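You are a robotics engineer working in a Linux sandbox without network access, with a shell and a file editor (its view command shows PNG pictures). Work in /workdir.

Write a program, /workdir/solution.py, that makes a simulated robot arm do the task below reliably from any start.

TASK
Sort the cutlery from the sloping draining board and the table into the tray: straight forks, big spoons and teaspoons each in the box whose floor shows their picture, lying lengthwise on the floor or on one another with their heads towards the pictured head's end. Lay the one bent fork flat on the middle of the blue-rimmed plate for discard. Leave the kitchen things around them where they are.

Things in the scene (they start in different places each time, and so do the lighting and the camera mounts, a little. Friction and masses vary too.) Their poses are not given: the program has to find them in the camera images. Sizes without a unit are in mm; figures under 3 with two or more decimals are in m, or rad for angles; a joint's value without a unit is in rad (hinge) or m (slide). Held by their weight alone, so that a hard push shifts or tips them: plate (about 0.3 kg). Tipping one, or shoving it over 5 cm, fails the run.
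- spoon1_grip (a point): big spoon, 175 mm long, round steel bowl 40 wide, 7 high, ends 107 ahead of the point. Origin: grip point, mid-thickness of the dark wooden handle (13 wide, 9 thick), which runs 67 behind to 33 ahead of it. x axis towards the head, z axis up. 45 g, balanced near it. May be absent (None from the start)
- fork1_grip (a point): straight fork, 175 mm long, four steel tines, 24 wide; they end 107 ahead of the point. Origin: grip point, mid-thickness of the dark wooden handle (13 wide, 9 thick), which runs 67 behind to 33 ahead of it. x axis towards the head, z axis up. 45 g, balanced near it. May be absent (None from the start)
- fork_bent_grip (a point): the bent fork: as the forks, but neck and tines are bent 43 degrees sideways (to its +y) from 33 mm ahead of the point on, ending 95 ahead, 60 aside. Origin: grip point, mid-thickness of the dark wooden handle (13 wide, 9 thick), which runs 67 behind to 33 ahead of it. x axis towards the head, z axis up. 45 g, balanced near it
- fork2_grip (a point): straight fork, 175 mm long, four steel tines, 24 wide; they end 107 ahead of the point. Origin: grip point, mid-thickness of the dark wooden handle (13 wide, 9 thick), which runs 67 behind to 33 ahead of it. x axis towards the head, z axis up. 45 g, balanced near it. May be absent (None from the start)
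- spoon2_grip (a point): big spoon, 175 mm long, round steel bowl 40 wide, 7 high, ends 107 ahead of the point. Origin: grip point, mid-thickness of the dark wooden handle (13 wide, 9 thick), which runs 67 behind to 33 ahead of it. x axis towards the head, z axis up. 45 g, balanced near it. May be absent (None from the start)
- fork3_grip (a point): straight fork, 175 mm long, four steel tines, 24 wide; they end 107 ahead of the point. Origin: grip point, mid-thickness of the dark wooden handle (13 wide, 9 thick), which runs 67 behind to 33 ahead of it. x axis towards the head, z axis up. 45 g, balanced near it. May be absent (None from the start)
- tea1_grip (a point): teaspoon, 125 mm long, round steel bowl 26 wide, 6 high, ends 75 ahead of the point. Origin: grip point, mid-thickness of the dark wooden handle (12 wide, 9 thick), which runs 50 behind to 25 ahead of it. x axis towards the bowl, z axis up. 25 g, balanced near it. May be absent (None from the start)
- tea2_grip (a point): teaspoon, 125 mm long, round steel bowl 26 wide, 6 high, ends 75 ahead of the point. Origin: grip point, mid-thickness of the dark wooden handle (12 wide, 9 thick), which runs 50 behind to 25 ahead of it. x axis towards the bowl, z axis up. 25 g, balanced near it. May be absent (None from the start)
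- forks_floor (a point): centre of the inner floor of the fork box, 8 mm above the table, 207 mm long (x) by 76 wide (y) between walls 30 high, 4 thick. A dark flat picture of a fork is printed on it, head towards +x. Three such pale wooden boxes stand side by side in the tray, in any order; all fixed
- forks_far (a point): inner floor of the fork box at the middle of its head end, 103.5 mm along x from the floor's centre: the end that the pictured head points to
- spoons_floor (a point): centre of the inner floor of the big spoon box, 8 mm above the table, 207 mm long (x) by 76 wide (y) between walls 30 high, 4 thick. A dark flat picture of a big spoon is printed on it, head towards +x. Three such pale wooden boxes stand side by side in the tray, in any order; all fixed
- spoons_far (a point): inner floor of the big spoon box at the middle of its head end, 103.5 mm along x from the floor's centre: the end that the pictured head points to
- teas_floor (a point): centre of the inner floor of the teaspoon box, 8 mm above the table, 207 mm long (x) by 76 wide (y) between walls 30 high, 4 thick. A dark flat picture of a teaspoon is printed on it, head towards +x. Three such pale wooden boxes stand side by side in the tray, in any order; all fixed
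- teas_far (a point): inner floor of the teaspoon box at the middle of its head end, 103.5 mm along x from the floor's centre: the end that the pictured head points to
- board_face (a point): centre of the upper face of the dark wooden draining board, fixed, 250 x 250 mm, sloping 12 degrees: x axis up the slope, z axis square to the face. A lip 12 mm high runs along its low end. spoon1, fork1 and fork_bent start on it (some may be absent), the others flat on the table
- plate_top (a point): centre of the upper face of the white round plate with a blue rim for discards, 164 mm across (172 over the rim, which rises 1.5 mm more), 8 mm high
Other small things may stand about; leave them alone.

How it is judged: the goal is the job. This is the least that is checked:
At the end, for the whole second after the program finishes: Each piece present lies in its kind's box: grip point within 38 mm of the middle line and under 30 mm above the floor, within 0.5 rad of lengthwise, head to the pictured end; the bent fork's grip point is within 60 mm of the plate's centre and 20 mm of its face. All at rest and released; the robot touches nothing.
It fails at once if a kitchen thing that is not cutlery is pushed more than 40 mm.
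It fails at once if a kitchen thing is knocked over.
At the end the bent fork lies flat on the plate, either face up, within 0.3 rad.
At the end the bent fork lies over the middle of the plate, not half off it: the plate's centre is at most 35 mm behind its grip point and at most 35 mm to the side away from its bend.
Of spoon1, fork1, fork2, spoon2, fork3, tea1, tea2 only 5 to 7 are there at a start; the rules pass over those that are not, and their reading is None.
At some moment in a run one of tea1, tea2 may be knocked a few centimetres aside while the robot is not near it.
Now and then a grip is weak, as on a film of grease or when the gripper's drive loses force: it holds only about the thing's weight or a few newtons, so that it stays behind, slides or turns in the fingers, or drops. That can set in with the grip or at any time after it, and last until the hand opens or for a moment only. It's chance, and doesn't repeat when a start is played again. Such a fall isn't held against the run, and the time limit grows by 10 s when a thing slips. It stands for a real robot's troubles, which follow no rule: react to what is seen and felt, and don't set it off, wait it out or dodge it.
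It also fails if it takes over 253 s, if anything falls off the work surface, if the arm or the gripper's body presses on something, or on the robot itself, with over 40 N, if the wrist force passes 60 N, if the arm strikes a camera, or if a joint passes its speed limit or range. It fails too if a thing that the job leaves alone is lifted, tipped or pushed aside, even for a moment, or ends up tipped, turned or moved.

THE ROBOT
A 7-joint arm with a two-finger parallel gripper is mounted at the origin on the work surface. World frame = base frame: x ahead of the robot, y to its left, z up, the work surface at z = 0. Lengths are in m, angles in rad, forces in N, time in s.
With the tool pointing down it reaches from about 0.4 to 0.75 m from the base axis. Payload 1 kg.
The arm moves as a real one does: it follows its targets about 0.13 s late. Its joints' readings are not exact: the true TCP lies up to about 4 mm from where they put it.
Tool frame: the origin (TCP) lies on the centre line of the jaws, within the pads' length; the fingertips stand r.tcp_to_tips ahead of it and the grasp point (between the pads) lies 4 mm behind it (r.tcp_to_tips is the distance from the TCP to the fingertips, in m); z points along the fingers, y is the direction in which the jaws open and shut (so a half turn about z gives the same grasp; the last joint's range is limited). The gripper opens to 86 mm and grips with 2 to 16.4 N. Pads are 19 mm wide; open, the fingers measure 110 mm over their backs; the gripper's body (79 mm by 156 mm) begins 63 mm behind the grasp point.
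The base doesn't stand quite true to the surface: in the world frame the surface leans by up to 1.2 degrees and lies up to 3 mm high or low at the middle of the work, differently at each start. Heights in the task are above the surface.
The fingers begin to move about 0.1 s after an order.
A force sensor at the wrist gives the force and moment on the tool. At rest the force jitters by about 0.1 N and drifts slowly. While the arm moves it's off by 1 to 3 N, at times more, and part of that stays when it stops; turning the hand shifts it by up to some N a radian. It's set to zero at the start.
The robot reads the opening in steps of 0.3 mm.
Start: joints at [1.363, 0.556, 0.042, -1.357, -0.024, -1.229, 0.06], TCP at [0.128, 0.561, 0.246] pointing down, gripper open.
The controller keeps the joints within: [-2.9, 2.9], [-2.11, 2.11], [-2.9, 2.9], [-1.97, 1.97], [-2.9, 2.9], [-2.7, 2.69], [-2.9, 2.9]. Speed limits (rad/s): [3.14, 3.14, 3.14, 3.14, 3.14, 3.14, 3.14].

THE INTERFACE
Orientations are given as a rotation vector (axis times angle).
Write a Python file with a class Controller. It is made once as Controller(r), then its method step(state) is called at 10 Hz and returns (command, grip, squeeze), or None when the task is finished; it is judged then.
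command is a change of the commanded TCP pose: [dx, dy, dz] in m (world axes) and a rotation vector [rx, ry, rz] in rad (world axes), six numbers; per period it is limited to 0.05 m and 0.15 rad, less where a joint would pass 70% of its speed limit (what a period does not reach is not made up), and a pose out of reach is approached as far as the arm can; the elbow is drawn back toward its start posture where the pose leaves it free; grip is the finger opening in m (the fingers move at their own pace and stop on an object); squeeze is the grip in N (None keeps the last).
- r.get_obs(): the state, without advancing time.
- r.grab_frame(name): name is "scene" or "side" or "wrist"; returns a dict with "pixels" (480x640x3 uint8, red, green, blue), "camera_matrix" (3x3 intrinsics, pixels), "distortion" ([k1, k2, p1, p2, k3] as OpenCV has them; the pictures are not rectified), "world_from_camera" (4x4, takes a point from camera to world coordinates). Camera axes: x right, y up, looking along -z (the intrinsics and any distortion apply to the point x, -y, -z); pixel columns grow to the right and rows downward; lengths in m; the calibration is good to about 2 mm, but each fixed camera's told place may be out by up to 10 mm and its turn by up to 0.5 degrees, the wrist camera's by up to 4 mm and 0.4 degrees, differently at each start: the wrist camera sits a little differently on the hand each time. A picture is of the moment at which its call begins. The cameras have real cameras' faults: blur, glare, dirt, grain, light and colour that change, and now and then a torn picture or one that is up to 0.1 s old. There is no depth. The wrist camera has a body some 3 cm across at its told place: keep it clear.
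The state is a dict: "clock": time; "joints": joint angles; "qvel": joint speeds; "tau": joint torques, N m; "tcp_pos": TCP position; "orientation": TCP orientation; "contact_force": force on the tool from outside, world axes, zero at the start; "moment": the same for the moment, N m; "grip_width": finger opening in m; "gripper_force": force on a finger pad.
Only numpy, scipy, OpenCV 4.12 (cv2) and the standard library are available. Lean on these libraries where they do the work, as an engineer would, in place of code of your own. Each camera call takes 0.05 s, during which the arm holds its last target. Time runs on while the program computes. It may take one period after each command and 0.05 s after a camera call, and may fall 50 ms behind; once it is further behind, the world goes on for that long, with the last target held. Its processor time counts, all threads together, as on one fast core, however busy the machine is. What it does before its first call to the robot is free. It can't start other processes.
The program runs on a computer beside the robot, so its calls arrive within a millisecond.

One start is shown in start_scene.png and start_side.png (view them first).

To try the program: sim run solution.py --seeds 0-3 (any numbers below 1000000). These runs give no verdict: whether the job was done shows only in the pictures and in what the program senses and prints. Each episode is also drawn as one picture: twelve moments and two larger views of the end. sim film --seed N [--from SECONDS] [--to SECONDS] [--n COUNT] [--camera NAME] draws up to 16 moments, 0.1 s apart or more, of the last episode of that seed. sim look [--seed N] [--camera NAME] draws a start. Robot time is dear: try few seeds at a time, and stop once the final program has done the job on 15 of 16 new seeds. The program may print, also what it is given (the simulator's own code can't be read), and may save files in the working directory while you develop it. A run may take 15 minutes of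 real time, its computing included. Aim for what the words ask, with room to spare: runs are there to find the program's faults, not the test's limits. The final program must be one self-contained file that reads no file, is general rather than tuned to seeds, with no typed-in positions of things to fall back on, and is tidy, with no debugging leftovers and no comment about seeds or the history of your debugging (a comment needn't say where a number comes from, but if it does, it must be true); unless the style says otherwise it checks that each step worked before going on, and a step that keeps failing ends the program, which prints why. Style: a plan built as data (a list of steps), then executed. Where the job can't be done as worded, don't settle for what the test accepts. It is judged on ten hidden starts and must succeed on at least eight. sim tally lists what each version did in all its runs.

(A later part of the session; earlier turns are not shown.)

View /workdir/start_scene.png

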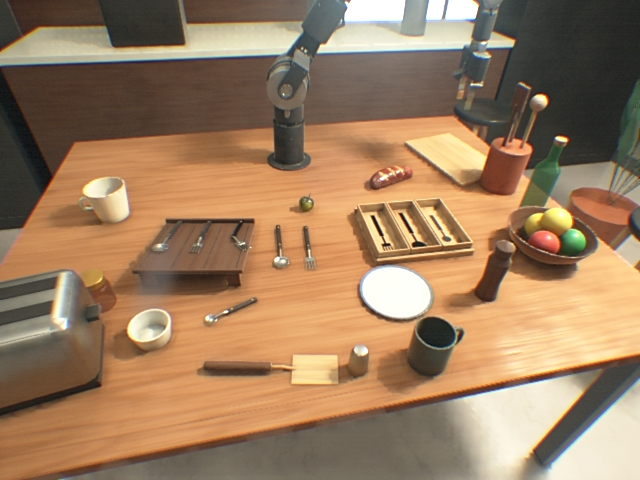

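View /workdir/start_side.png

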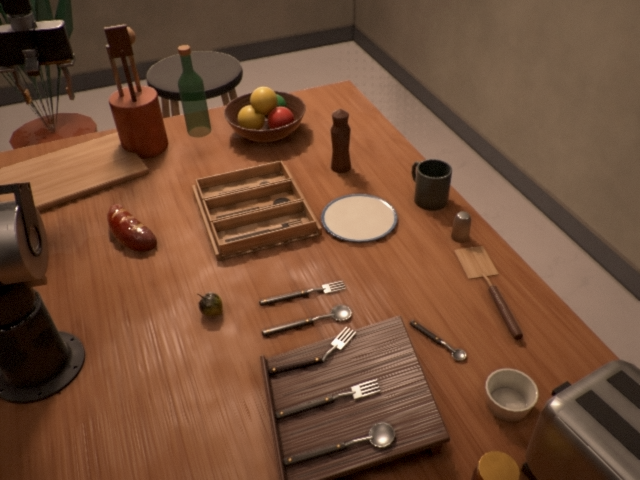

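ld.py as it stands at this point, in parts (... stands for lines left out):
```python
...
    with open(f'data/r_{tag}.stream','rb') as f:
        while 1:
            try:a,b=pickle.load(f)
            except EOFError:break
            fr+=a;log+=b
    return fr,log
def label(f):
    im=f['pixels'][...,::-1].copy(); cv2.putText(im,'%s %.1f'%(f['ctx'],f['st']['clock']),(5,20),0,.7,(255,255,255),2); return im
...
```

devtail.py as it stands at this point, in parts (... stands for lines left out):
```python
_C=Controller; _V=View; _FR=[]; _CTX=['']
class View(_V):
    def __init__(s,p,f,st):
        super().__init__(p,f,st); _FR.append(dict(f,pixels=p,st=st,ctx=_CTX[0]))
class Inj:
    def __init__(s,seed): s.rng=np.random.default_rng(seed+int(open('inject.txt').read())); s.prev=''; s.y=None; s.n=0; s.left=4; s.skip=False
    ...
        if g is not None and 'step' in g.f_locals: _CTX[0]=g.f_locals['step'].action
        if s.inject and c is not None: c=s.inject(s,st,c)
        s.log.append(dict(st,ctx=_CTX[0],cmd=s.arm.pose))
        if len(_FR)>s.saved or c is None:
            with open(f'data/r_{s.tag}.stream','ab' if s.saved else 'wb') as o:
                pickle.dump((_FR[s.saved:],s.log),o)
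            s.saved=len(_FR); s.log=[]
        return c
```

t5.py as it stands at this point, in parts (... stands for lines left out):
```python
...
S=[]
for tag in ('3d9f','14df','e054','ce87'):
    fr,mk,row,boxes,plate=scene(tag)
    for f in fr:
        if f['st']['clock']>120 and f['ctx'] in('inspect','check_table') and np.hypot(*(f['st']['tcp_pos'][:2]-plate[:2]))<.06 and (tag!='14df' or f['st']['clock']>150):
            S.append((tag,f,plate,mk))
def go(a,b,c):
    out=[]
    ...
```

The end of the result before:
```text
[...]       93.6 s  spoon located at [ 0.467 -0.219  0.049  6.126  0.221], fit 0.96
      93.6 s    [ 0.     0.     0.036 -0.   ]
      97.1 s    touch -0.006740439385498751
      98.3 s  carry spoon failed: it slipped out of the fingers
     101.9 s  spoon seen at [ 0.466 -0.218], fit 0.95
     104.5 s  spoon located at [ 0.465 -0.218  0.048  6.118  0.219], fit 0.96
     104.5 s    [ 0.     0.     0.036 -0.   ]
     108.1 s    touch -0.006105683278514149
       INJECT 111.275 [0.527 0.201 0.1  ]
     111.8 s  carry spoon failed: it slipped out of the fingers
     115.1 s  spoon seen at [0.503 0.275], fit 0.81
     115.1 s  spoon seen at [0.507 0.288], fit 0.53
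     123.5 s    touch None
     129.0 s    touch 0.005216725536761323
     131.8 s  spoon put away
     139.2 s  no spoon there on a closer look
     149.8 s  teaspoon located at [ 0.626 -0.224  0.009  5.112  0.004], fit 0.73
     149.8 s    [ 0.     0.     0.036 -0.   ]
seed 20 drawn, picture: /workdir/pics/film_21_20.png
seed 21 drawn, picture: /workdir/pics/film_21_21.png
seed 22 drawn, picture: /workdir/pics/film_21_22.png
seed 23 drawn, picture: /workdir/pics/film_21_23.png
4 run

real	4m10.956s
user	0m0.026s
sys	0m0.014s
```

```bash
cd /workdir; cat > pk.py <<'E'
from ld import *
ims=[]
for a in sys.argv[1:]:
    tag,ts=a.split(':'); fr=load(tag)[0]
    for t in ts.split(','): ims.append(label(min(fr,key=lambda f:abs(f['st']['clock']-float(t)))))
cv2.imwrite('m.png',cv2.resize(mont(ims,4),None,fx=.75,fy=.75,interpolation=cv2.INTER_AREA))
E
sed -i 's/except EOFError/except (EOFError,pickle.UnpicklingError)/' ld.py
python3 pk.py 17ad:96,108 c682:87.5,90,175.5 e72c:64.5,72,105.5,139.5,148 3cdd:36.5,87.5,90,118,143,149.5; grep -A8 '85.2 s  carry' o.txt; grep -A8 '85.9 s  carry' o.txt; python3 lg.py 17ad 99.9 101.5;  python3 lg.py 3cdd 149.5 152; sim film --seed 23 --from 150 --to 151.2 --n 4 --camera side
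```

View /workdir/m.png

View /workdir/pics/film_21_23.png

```text
      85.2 s  carry fork failed: it slipped out of the fingers
      94.6 s  teaspoon located at [ 0.688 -0.056  0.002  4.944  0.034], fit 0.82
      94.6 s    [ 0.     0.     0.036 -0.   ]
      97.6 s    touch 0.00010787725464616953
      98.5 s    grip 0.011696 16.0 [-0.2 -0.6 -0. ] [-0.0002 -0.0005  0.0007]
     103.0 s    held [ 0.0002  0.     -0.0042] [0.001 0.   ] 0.76
     105.4 s    touch -0.0035972739730852858
     108.2 s    sees [('spoon', 0.92, True), ('teaspoon', 0.93, True), ('fork', 0.45, True), ('spoon', 0.42, True), ('teaspoon', 0.44, True)]
     108.2 s  teaspoon put away
      85.9 s  carry spoon failed: it slipped out of the fingers
      93.6 s  spoon located at [ 0.467 -0.219  0.049  6.126  0.221], fit 0.96
      93.6 s    [ 0.     0.     0.036 -0.   ]
      97.1 s    touch -0.006740439385498751
      97.9 s    grip 0.012784 16.0 [-1.2 -1.1  2.2] [-0.0022  0.0012 -0.0053]
      98.3 s  carry spoon failed: it slipped out of the fingers
     101.9 s  spoon seen at [ 0.466 -0.218], fit 0.95
     104.5 s  spoon located at [ 0.465 -0.218  0.048  6.118  0.219], fit 0.96
     104.5 s    [ 0.     0.     0.036 -0.   ]
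100.0 make_room [0.4836 0.1875 0.0243 0.0336 0.0474] [0.4821 0.1886 0.0256] [ 1.1 -0.6  0.6] [-0.01  0.01  0.02] 0.0005 0.0
100.0 make_room [0.4837 0.1875 0.0228 0.0336 0.0474] [0.4822 0.1886 0.0241] [ 1.5 -0.1  0.8] [-0.02  0.01  0.03] 0.0005 0.0
100.2 make_room [0.4838 0.1875 0.0213 0.0336 0.0474] [0.4822 0.1887 0.0226] [ 1.4 -0.2  0.5] [-0.02  0.01  0.01] 0.0005 0.0
100.2 make_room [0.4839 0.1875 0.0198 0.0336 0.0474] [0.4823 0.1887 0.0211] [ 1.4 -0.   0.8] [-0.02  0.01  0.01] 0.0005 0.0
100.3 make_room [0.4839 0.1871 0.0198 0.0336 0.0474] [0.4825 0.1888 0.0205] [-0.  -0.2  7.5] [0.02 0.25 0.02] 0.0005 3.4
100.5 make_room [0.4839 0.1863 0.0198 0.0336 0.0474] [0.4825 0.1888 0.0203] [-1.7 -0.4 13.8] [-0.    0.56  0.06] 0.0005 6.6
100.5 make_room [0.484  0.185  0.0198 0.0336 0.0474] [0.4825 0.1888 0.0203] [-2.1 -0.9 14.7] [0.01 0.62 0.04] 0.0005 7.0
100.7 make_room [0.4841 0.1833 0.0198 0.0336 0.0474] [0.4825 0.1888 0.0203] [-2.1 -0.7 14.9] [-0.02  0.66  0.06] 0.0005 7.1
100.8 make_room [0.4841 0.1814 0.0198 0.0336 0.0474] [0.4825 0.1887 0.0203] [-2.9  0.5 17. ] [0.26 0.77 0.06] 0.0005 8.1
100.8 make_room [0.4842 0.1794 0.0198 0.0336 0.0474] [0.4832 0.1884 0.0203] [-2.5  1.3 17.8] [0.45 0.69 0.06] 0.0005 8.6
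101.0 make_room [0.4843 0.1775 0.0198 0.0336 0.0474] [0.4842 0.1874 0.0203] [-2.1  2.4 18.4] [0.65 0.6  0.06] 0.0005 8.9
101.0 make_room [0.4843 0.1756 0.0198 0.0336 0.0474] [0.4849 0.1864 0.0203] [-1.9  3.4 20.1] [0.8  0.57 0.06] 0.0005 9.7
101.2 make_room [0.4844 0.174  0.0198 0.0336 0.0474] [0.4857 0.185  0.0203] [-2.   3.8 21.8] [0.95 0.53 0.08] 0.0005 10.5
101.2 make_room [0.4863 0.1838 0.0203 0.042  0.0532] [0.4863 0.1838 0.0203] [-1.8  4.4 23.2] [1.08 0.52 0.07] 0.0005 11.3
101.3 withdraw [0.4863 0.1838 0.0203 0.042  0.0532] [0.4864 0.1834 0.0203] [-2.1  4.1 24.1] [1.01 0.51 0.07] 0.0005 11.6
101.5 withdraw [0.4863 0.1838 0.0203 0.042  0.0532] [0.4864 0.1835 0.0203] [ 0.  -0.4 20.3] [0.14 0.09 0.02] 0.0005 9.8
149.6 locate [ 0.6304 -0.2333  0.2071 -1.1451  0.    ] [ 0.6336 -0.2321  0.2114] [-2.2 -1.3  0.3] [-0.01  0.05 -0.01] 0.0019 0.0
149.7 locate [ 0.6304 -0.2333  0.2071 -1.1451  0.    ] [ 0.6321 -0.2323  0.2105] [-1.5 -1.2  0.5] [ 0.    0.   -0.02] 0.0019 0.0
149.8 grasp [ 0.6303 -0.233   0.2032 -1.1457  0.0001] [ 0.6315 -0.2321  0.2094] [-1.3 -0.9  0.4] [-0.01  0.01 -0.04] 0.0019 0.0
picture: /workdir/pics/part_1_23.png
```

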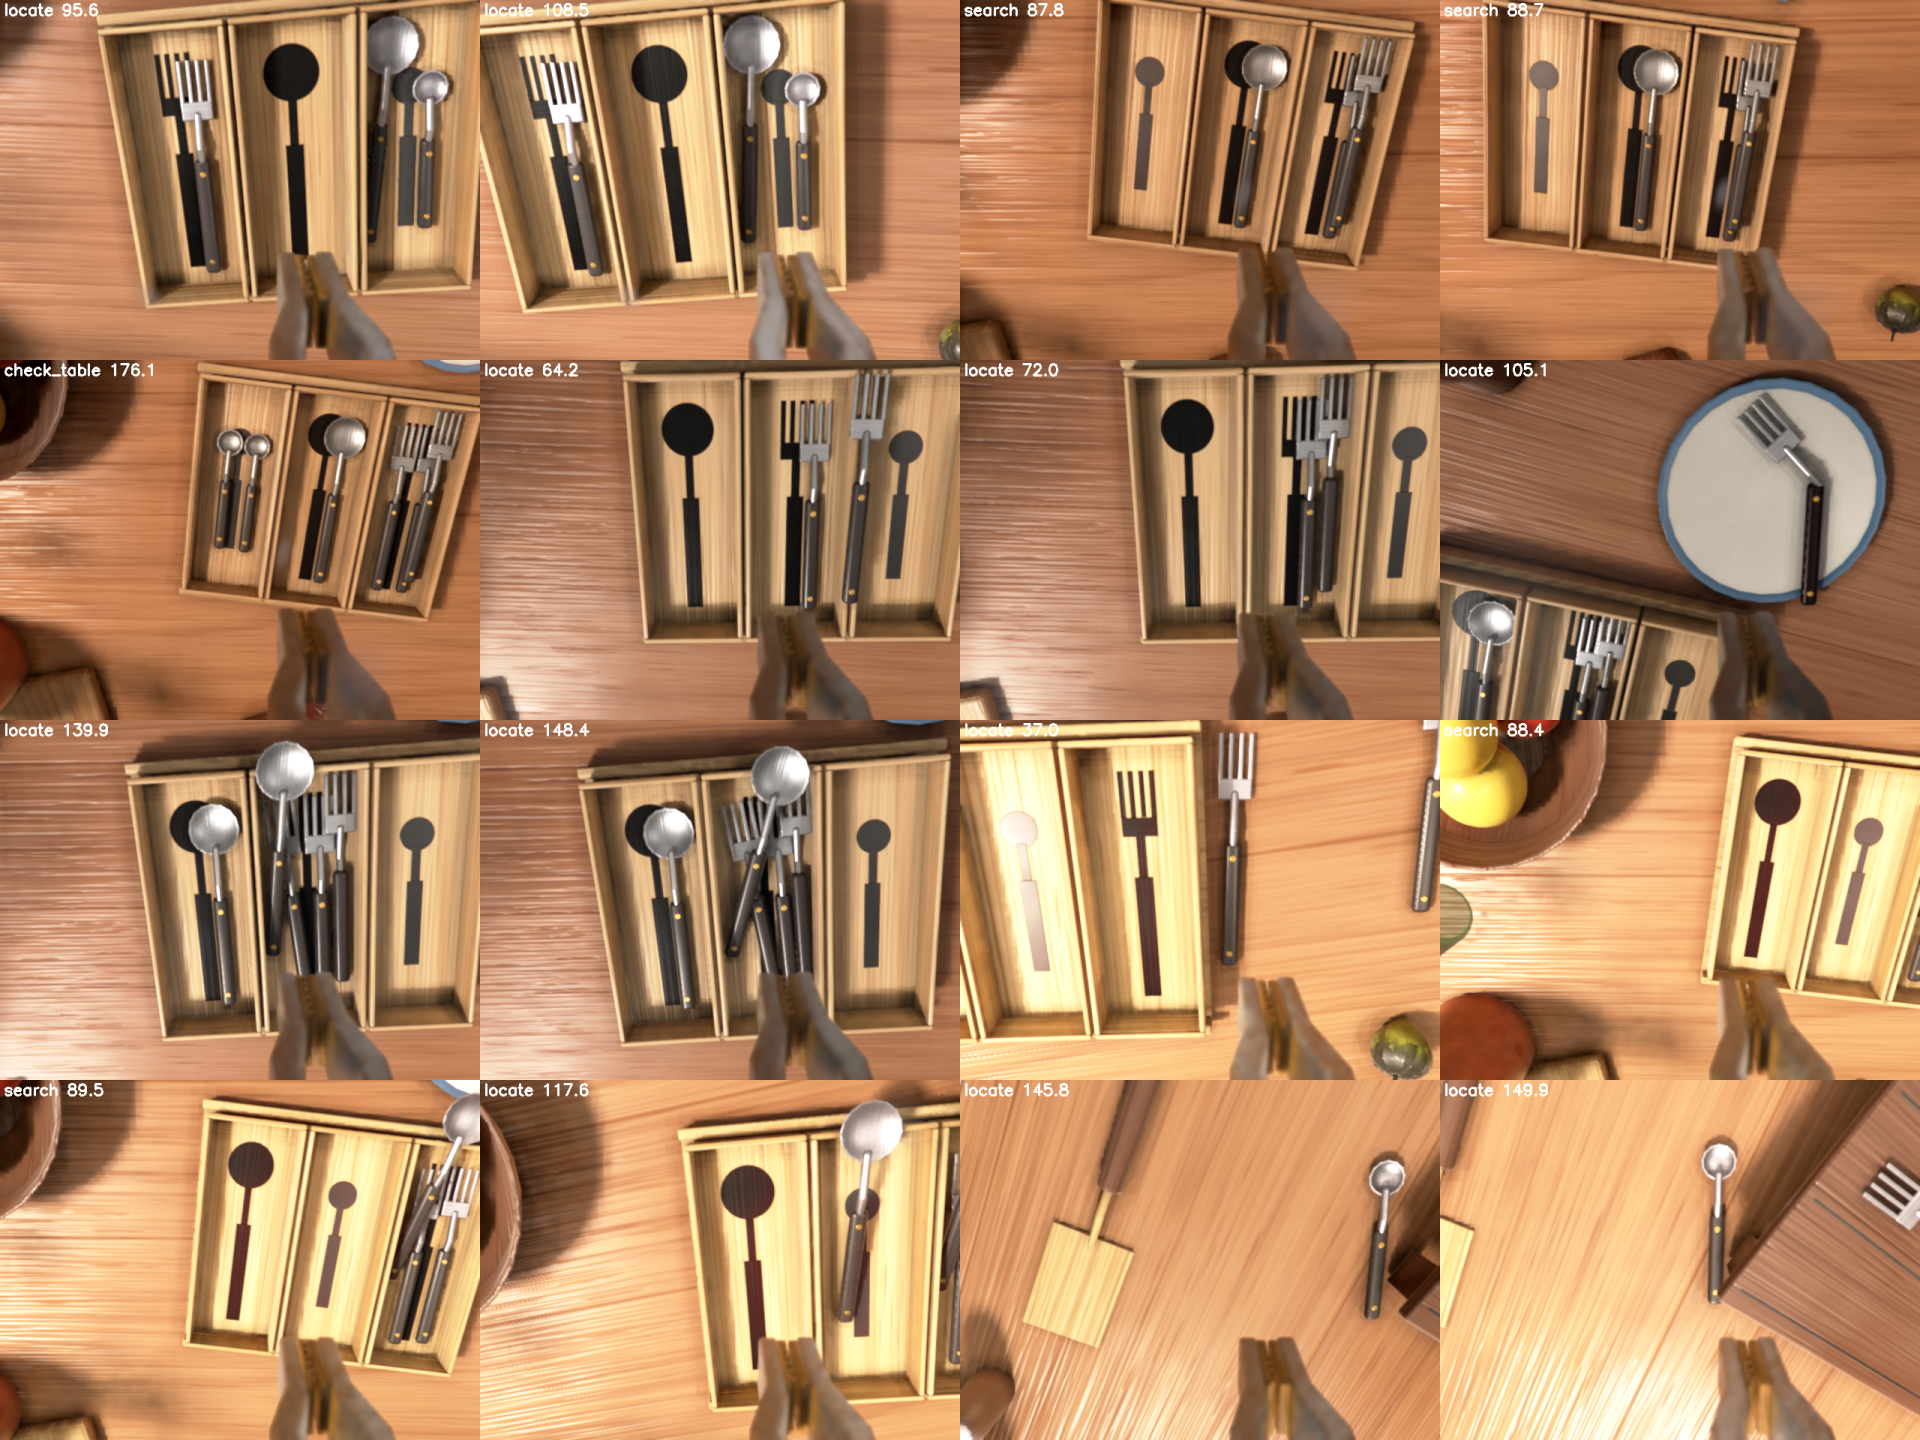

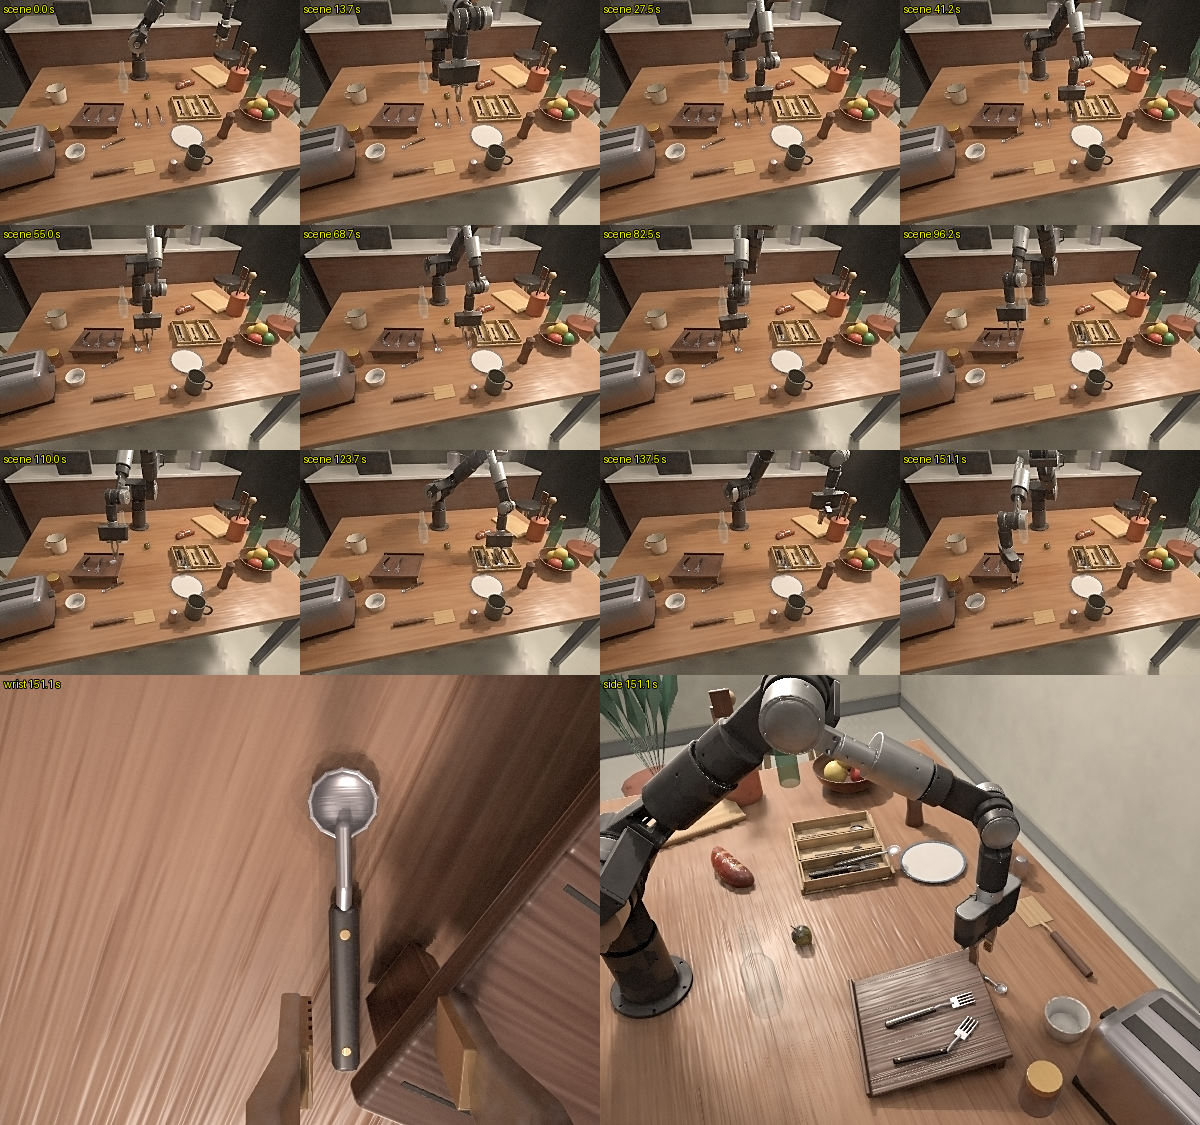

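```bash
cd /workdir; cat > ed.py <<'E'
s=open('solution.py').read()
def rep(a,b):
    global s
    assert s.count(a)==1,(s.count(a),a)
    s=s.replace(a,b)
def between(a,b,new):
    global s
    i=s.index(a); j=s.index(b,i) if b else len(s); s=s[:i]+new+s[j:]
def save(): open('solution.py','w').write(s)
E
python3 - <<'E'
exec(open('ed.py').read())
between('class Outline:','def edge(','''class Outline:
    """A flat shape, given as parts of (probes, cue); the first two are fitted.

    Rivets, given by their x, count in favour of the first part when both show.
    """

    def __init__(self, *parts, rivets=()):
        self.count = len(parts)
        parts += tuple((ring(x, 4, 0.5, 8), INK) for x in rivets)
        owner = np.repeat(np.arange(len(parts)), [len(probes) for probes, _ in parts])
        points = np.vstack([probes for probes, _ in parts]).reshape(-1, 2) * MM
        height = np.repeat(owner >= self.count, 2) * HALF_THICKNESS
        self.points = np.float32(np.c_[points, height, np.ones(len(points))].T)
        self.parts = np.eye(len(parts), dtype=np.float32)[owner]
        self.cues = np.array([cue for _, cue in parts])[owner]


''')
rep('MM = 1e-3\n','MM = 1e-3\nHALF_THICKNESS = 4.5 * MM       # of a handle\n')
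rep('HALF_THICKNESS, HALF_WIDTH = 4.5 * MM, 6.5 * MM\n','')
between('        self.rivets =','BENT = ','''        self.shoulder = grip[:, 0, 0].max() * MM + 2 * MM       # where the neck begins
        self.rivets = np.array([self.rear + 10.5 * MM, self.shoulder - 12 * MM])
        parts = [(grip, INK), (head, INK)] if printed else [(grip, WOOD), (head, STEEL)]
        self.rough = Outline(*[(loosened(probes), cue) for probes, cue in parts])
        if printed:
            self.outline = Outline(*parts)
        else:                   # unlike a picture or a shadow, its head outshines its handle
            wood = np.c_[np.linspace(-30, 5, 8), np.zeros(8)]
            steel = head[np.linspace(8, len(head) - 1, 8, dtype=int), 0]
            self.outline = Outline(*parts, (np.stack([wood, steel], 1), SHADE),
                                   rivets=self.rivets / MM)


def board_outline(gap):
    """The sides and the high end of the draining board."""
    return Outline((sides(-115, 120, 250, 8, gap), WOOD),
                   (edge((125, -120), (125, 120), 8, gap), WOOD))


''')
rep('''    return total / np.maximum(count, enough * len(views) * outline.parts.sum(0))
''','''    scores = total / np.maximum(count, enough * len(views) * outline.parts.sum(0))
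    scores, rivets = np.hsplit(scores, [outline.count])
    if rivets.size:
        scores[:, 0] += 0.4 * np.maximum(rivets.min(1), 0) ** 2
    return scores
''')
rep('''BOX_LENGTH, BOX_WIDTH,''','''BOARD_HALF, BOARD_SLOPE = 0.125, np.radians(12)


def find_board(views, piece):
    """Pose of the draining board's face and the score of the fit, given a piece lying on it."""
    guess = np.r_[piece.pose[:4], BOARD_SLOPE]
    views = [view for view in views if view.covers(shifted(guess, 0.05))]
    changes = np.array(list(product(np.arange(-30, 81, 10) * MM, np.arange(-120, 121, 10) * MM,
                                    [0], np.arange(-0.36, 0.37, 0.06), [0])))
    poses = varied(piece.view, guess, changes)
    pose = poses[part_scores([piece.view], board_outline(10), poses, 0.6).mean(1).argmax()]
    for gap, spread in ((6, [0.02, 0.02, 0.03, 0.08, 0]), (2.5, [6 * MM, 6 * MM, 0.01, 0.03, 0])):
        pose, score = fit(views or [piece.view], board_outline(gap), pose, spread, enough=0.5)
    return pose, score


BOX_LENGTH, BOX_WIDTH,''')

# arm
rep('''        self.holding = False
        self._free''','''        self.holding = 0.0          # width of what is held
        self.last_held_at = None
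        self._free''')
rep('''        if self.holding and self.state["grip_width"] < 6 * MM:
            self.holding = False
            raise StepFailed("it slipped out of the fingers")
''','''        if self.holding:
            if self.state["grip_width"] < 0.4 * self.holding:
                self.holding = 0.0
                raise StepFailed("it slipped out of the fingers")
            if abs(self.state["grip_width"] - self.holding) < 2 * MM:
                self.last_held_at = self.measured
''')
rep('''    def set_fingers(''','''    def drag(self, shift):
        """Slide the fingertips sideways by a shift (x, y), keeping a light pressure on them."""
        start, length = self.measured, np.linalg.norm(shift)
        pose = shifted(self.pose, up=2 * MM)
        for _ in range(int(length / (2 * MM)) + 10):
            rise = np.clip((self._pressure() - 8) * 0.12 * MM, -0.6 * MM, 1.5 * MM)
            pose = pose + np.r_[shift * 2 * MM / length, rise, 0, 0]
            yield from self._command(pose)
            if distance(self.measured, start) > length or np.linalg.norm(self.force) > 30:
                break

    def set_fingers(''')

between('Grip = namedtuple','def box_walls','''Grip = namedtuple("Grip", "ahead left opening width clash hover")


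''')
between('def choose_grip','# ------------------------------------------------------------------ the job','''def choose_grip(piece, obstacles):
    """The place on a piece, and the opening, that best keep the fingers clear of obstacles.

    A grip near the balance point is preferred, and the neck is the last resort. `clash` is
    how deeply an obstacle still intrudes, positive on the left and negative on the right;
    `hover` is a height from which the fingers can start to feel their way down.
    """
    points = local(piece.pose, obstacles)
    x, y, z = points[(points[:, 2] > -2 * MM) & (np.hypot(*points[:, :2].T) < 0.09)].T
    back = np.clip(8 * MM + 0.1 * z, 8 * MM, 13 * MM)       # the fingers thicken upwards
    reach = np.clip(11 * MM + 0.1 * z, 11 * MM, 17 * MM)
    shape = piece.shape
    places = [(ahead, 13 * MM) for ahead in np.arange(-30, 26, 5) * MM
              if shape.rear + 0.02 < ahead < shape.shoulder - 6 * MM]
    if piece.kind != BENT:
        places.append((shape.shoulder + 13 * MM, 5 * MM))
    options = []
    for (ahead, width), left, opening in product(places, np.arange(-6, 7, 2) * MM,
                                                 np.array([32, 27, 22, 18, 14]) * MM):
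        slack = (opening - width) / 2 - abs(left)
        if slack < 2 * MM:
            continue
        depth = np.r_[np.where(abs(x - ahead) < reach, opening / 2 + back - abs(y - left), -1), -1]
        worst = depth.argmax()
        clash = depth[worst] * np.sign(y[worst]) if depth[worst] > 0 else 0.0
        hover = z[np.hypot(x - ahead, y - left) < 0.045].max(initial=0.01) + 0.016
        cost = (20 * max(depth[worst] + 3 * MM, 0) + 0.4 * abs(ahead) + abs(left)
                - 2 * min(slack, 10 * MM))
        options.append((cost, Grip(ahead, left, opening, width, clash, hover)))
    return min(options)[1]


''')
rep('Step("measure_plate"), Step("list_pieces")]','Step("measure_plate"), Step("list_pieces"),\n           Step("measure_board")]')
rep('''        self.plate = None
''','''        self.plate = None
        self.board = None
''')
rep('''        self.held = None ''','''        self.dragged = False        # whether it has been dragged since the last try at a grip
        self.held = None ''')
between('    @staticmethod\n    def recovery_plan','    def run(','''    def recovery_plan(self, step):
        if step in OPENING:
            return [Step("withdraw")] + OPENING
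        if step.action in ("carry", "lay", "inspect"):
            return [Step("withdraw"), Step("search", step.piece)]
        return [Step("withdraw")] + self.sorting_plan()

''')
rep('plan = plan if step.action == "withdraw" else self.recovery_plan(step)','plan = [step] + plan if step.action == "withdraw" else self.recovery_plan(step)')
between('    def in_place(','    def in_tray','''    def in_place(self, piece, strictly=False):
        """Whether a piece lies where it should; only a triangulated one can be judged strictly."""
        if piece.kind == BENT:
            off = distance(world(piece.pose, self.bent_centre(piece)), self.plate)
            fits, highest = off < (0.011 if strictly else 0.016), self.plate[2] + 0.018
        else:
            box = self.boxes[piece.kind]
            body = local(box, world(piece.pose, piece.shape.body))
            fits = (np.all(abs(body[:, :2]) < [BOX_LENGTH / 2 + 2 * MM, BOX_WIDTH / 2 + 3 * MM])
                    and abs(wrap(piece.pose[3] - box[3])) < 0.4)
            highest = box[2] + 0.026
        return fits and not (strictly and piece.pose[2] > highest)

    def beside_board(self, piece):
        """Whether a piece on the table lies close to the board's edge, or under it."""
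        body = local(level(self.board, 0), world(piece.pose, piece.shape.body))
        return (abs(body[:, :2]).max(1).min() < BOARD_HALF + 0.02
                and local(self.board, piece.pose)[2] < -0.012)

    def fixtures_round(self, piece):
        """Points on the tray, the plate and the board that fingers going for a piece may meet."""
        points = [box_walls(box) for box in self.boxes.values()]
        points.append(world(self.plate, ring(0, 80, 86, 120).reshape(-1, 2) * MM))
        if local(self.board, piece.pose)[2] < -0.012:
            across = np.linspace(-1, 1, 65) * (BOARD_HALF + 3 * MM)
            points.append(world(self.board, list(product(across, across))))
        return points

''')
rep('check_height=True','strictly=True')
rep('''        if not self.note_strays(self.cutlery_in(self.views)):
            raise StepFailed("no cutlery is in sight")
        yield from self.arm.wait(1)
        return True
''','''        self.note_strays(self.cutlery_in(self.views))
        if not any(piece.kind == BENT for piece in self.todo):
            raise StepFailed("the bent fork is not in sight")
        yield from self.arm.wait(1)

    def measure_board(self):
        bent_fork = max((p for p in self.todo if p.kind == BENT), key=lambda p: p.score)
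        self.board, score = find_board(self.views, bent_fork)
        if score < 0.35:
            raise StepFailed("the edges of the draining board are unclear")
        self.say(f"board at {self.board[:3].round(3)}, heading {wrap(self.board[3]):.2f} {score:.2f}")
        yield from self.arm.wait(1)
        return True
''')
between('    def search(','    def check_table','''    def search(self, piece):
        """Look for a dropped piece: first near where it was last held, then everywhere."""
        self.todo.remove(piece)
        self.lost.append(piece.kind)
        spot = (self.arm.last_held_at + self.arm.measured) / 2
        views = yield from self.close_views(np.r_[spot[0] + 0.02, spot[1], 0, 0, 0], 0.29)
        if not self.note_dropped(piece.kind, self.cutlery_in(views)):
            yield from self.survey()
            self.note_dropped(piece.kind, self.cutlery_in(self.views))
        return True

    def note_dropped(self, kind, sightings):
        """List what may be a dropped piece, even if it fell into its own place."""
        before = len(self.todo)
        self.note_strays(sightings)
        self.todo += [seen for seen in sightings if seen.kind == kind and seen.score > SEEN
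                      and self.in_place(seen)
                      and not any(map(seen.overlaps, self.done + self.pictures))]
        return any(piece.kind == kind for piece in self.todo[before:])

''')
rep('''            self.todo.remove(piece)
            if not any(piece.overlaps(other) for other in self.done if other.kind == piece.kind):
''','''            self.todo.remove(piece)
            self.dismissed.append(piece)
            if not any(piece.overlaps(other) for other in self.done if other.kind == piece.kind):
''')
rep('''        obstacles += [box_walls(box) for box in self.boxes.values()]
        self.grip = choose_grip(piece, np.vstack(obstacles))
''','''        self.grip = choose_grip(piece, np.vstack(obstacles + self.fixtures_round(piece)))
''')
between('    def make_room(','        arm.opening = self.grip.opening','''    def make_room(self, piece):
        """If no finger fits beside the piece, press on its handle and drag it into the open."""
        if abs(self.grip.clash) < 1.5 * MM or self.dragged:
            return False
        arm, away = self.arm, -np.sign(self.grip.clash)
        ahead = min(self.grip.ahead, piece.shape.shoulder - 0.01)
        floor = self.hand_at(piece, ahead, 6 * MM * away)
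        arm.opening = 0.0
        self.dragged = True
        yield from arm.move(shifted(floor, up=self.grip.hover + 0.005), speed=0.35)
        yield from arm.settle()
        gap = yield from arm.feel_down(shifted(floor, up=2 * HALF_THICKNESS), beyond=0.012)
        self.say(f"  drag touch {gap}")
        if gap is None or gap > 0.012:
            raise StepFailed("the fingertips did not come down on its handle")
        shift = axes(piece.pose)[:2, 1] * 0.018 * away
        yield from arm.drag(shift)
        yield from arm.move(shifted(arm.pose, up=self.grip.hover + 0.02), speed=0.2)
        piece.pose = piece.pose + np.r_[shift / 2, 0, 0, 0]
        self.say(f"dragged the {piece.kind} aside")
        return True

    def grasp(self, piece):
        arm = self.arm
        self.dragged = False
        goal = self.hand_at(piece, self.grip.ahead, self.grip.left)
''')
rep('''        near_tray = min(distance(goal, box) for box in self.boxes.values()) < 0.13
        yield from arm.move(shifted(goal, up=0.045 if near_tray else 0.026), speed=0.35)
''','''        yield from arm.move(shifted(goal, up=self.grip.hover), speed=0.35)
''')
rep('''        if not 8 * MM < width < 16 * MM:
            raise StepFailed(f"the fingers closed to {width / MM:.0f} mm, which is no handle")''','''        if not 0.6 * self.grip.width < width < 16 * MM:
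            raise StepFailed(f"the fingers closed to {width / MM:.0f} mm")''')
rep('arm.holding = True','arm.holding, arm.last_held_at = width, arm.measured')
s=s.replace('arm.holding = False','arm.holding = 0.0')
rep('''        yield from arm.move(np.r_[arm.pose[:2], height, arm.pose[3:]], speed=0.2)
''','''        if self.beside_board(piece):
            outward = (piece.pose - self.board)[:2] / distance(piece.pose, self.board)
            yield from arm.move(arm.pose + np.r_[0.04 * outward, 0.012, 0, 0], speed=0.1)
            height += 0.01
        yield from arm.move(np.r_[arm.pose[:2], height, arm.pose[3:]], speed=0.2)
''')
rep('''        self.check_hold(piece)
''','''        if self.grip.ahead < piece.shape.rivets[1] - 0.01:
            self.check_hold(piece)
''')
between('        changes = np.array(list(product(np.arange(-16, 31)','    def lay(','''        changes = np.array(list(product(np.arange(-16, 31) * MM, np.arange(-6, 7) * MM)))
        poses = np.tile(hand, (len(changes), 1))
        poses[:, :3] = world(shifted(hand, *self.held + [rivet, 0, HALF_THICKNESS]), changes)
        scores = part_scores([self.arm.look()], RIVET, poses).min(1)
        self.say(f"  held {self.held.round(4)} {changes[scores.argmax()]} {scores.max():.2f}")
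        if scores.max() > CLEAR:
            self.held[:2] += np.median(changes[scores >= scores.max() - 0.05], 0)

''')
rep('''        yield from arm.move(np.r_[arm.pose[:2], max(arm.pose[2], 0.12), arm.pose[3:]], speed=0.25)''','''        yield from arm.move(shifted(arm.pose, up=max(0.12 - arm.pose[2], 0)), speed=0.25)''')
save()
s=open('devtail.py').read()
s=s.replace("dict(f,pixels=p,","dict(f,pixels=cv2.imencode('.jpg',p,[cv2.IMWRITE_JPEG_QUALITY,98,cv2.IMWRITE_JPEG_SAMPLING_FACTOR,cv2.IMWRITE_JPEG_SAMPLING_FACTOR_444])[1],").replace("if len(_FR)>s.saved or c is None:","if _FR:").replace("s.saved=len(_FR)","s.saved=max(len(_FR),1)")
open('devtail.py','w').write(s)
s=open('ld.py').read()
s=s.replace("    return fr,log","    for f in fr:\n        if f['pixels'].ndim<3: f['pixels']=cv2.imdecode(f['pixels'],1)\n    return fr,log")
open('ld.py','w').write(s)
E
cat > t6.py <<'E'
from t4 import *
np.set_printoptions(suppress=True,precision=3)
ims=[]
for tag in ('3d9f','9692','14df','e054','ce87','17ad','c682','e72c','3cdd'):
    fr,mk,row,boxes,plate=scene(tag)
    fs=[f for f in fr if f['st']['clock']<15.5]; vs=[mk(f) for f in fs]
    for v in vs: v.allow_for(plate,row)
    t=time.process_time(); ps=V.distinct([p for v in vs for p in V.detect(v)]); t1=time.process_time()
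    b=max((p for p in ps if p.kind==V.BENT),key=lambda p:p.score)
    pose,sc=V.find_board(vs,b)
    print(tag,'%.1f %.2f'%(t1-t,time.process_time()-t1),pose,sc,'floor %.3f'%boxes['fork'][2],' '.join('%s%.2f'%(p.kind[0],p.score) for p in ps))
    im=draw(fs[vs.index(b.view)],b.view,[p for p in ps if p.view is b.view])
    cv2.polylines(im,[np.int32(b.view.pixels_of(V.world(pose,np.array([(1,1),(1,-1),(-1,-1),(-1,1)])*.125)))],True,(255,255,0)); ims.append(im)
for tag,t in (('e72c',139.9),('e72c',148.4),('3cdd',89.5)):
    fr,mk,row,boxes,plate=scene(tag); f=min(fr,key=lambda f:abs(f['st']['clock']-t)); v=mk(f); v.allow_for(plate,row)
    ps=V.detect(v,hints=[p for k in boxes for p in V.likely_poses_in(v,boxes[k],V.CUTLERY[1])]); ims.append(draw(f,v,ps)); print([(p.kind,V.part_scores([v],p.shape.outline,p.pose)[0]) for p in ps])
cv2.imwrite('m.png',mont(ims))
E
OMP_NUM_THREADS=1 python3 t6.py
```

View /workdir/m.png

```text
3d9f 2.1 0.06 [ 0.457 -0.311  0.04   6.188  0.209] 0.95016897 floor 0.009 f0.98 f0.98 s0.93 s0.91 b0.83 t0.92 t0.90 f0.48 t0.60
9692 2.8 0.06 [ 0.453 -0.291  0.037  0.104  0.209] 0.8749899 floor 0.009 f1.00 f0.97 b0.96 s0.96 s0.94 s0.94 t0.95 t0.90 f0.50 t0.51
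14df 2.5 0.06 [ 0.477 -0.308  0.035  6.165  0.209] 0.94620407 floor -0.000 f1.00 f1.00 s0.98 f0.97 b0.95 s0.94 t0.99 t0.97 f0.64 s0.43 s0.42
e054 2.6 0.07 [ 0.486 -0.313  0.042  6.317  0.209] 0.97285587 floor 0.007 f0.99 s0.99 f0.99 f0.93 s0.90 b0.85 t0.98 t0.97 t0.42
ce87 2.5 0.07 [ 0.485 -0.311  0.039  0.074  0.209] 0.6164102 floor 0.012 f0.99 s0.99 f0.99 f0.98 b0.98 t0.99 s0.68 f0.58 t0.46
17ad 2.4 0.06 [ 0.464 -0.313  0.044  6.095  0.209] 0.7336454 floor 0.006 f0.99 s0.93 b0.91 f0.89 f0.85 t0.99 t0.98 s0.67
c682 2.7 0.08 [ 0.461 -0.295  0.043  6.24   0.209] 0.8030227 floor 0.010 f0.99 f0.99 f0.96 b0.93 s0.87 f0.75 t0.94 t0.92 t0.69 s0.53
e72c 2.8 0.08 [ 0.465 -0.295  0.038  6.155  0.209] 0.76754916 floor 0.003 f0.99 f0.99 s0.96 s0.95 f0.92 b0.92 s0.49 f0.48 s0.41 t0.42
3cdd 2.6 0.07 [ 0.486 -0.262  0.061  6.198  0.209] 0.33617103 floor 0.009 b0.99 f0.99 f0.99 f0.97 s0.96 s0.94 t0.95
[('spoon', array([1.238, 0.985, 0.964], dtype=float32)), ('spoon', array([1.016, 0.891, 0.884], dtype=float32)), ('fork', array([0.669, 0.604, 1.   ], dtype=float32)), ('fork', array([0.603, 0.863, 0.955], dtype=float32)), ('spoon', array([0.653, 0.464, 0.699], dtype=float32)), ('teaspoon', array([1.   , 0.987, 0.427], dtype=float32))]
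[('spoon', array([1.133, 0.795, 0.869], dtype=float32)), ('spoon', array([1.166, 0.993, 0.789], dtype=float32)), ('spoon', array([0.492, 0.747, 0.775], dtype=float32)), ('teaspoon', array([1.   , 0.986, 0.4  ], dtype=float32))]
[('fork', array([1.365, 0.986, 0.982], dtype=float32)), ('teaspoon', array([0.655, 0.608, 0.688], dtype=float32))]
```

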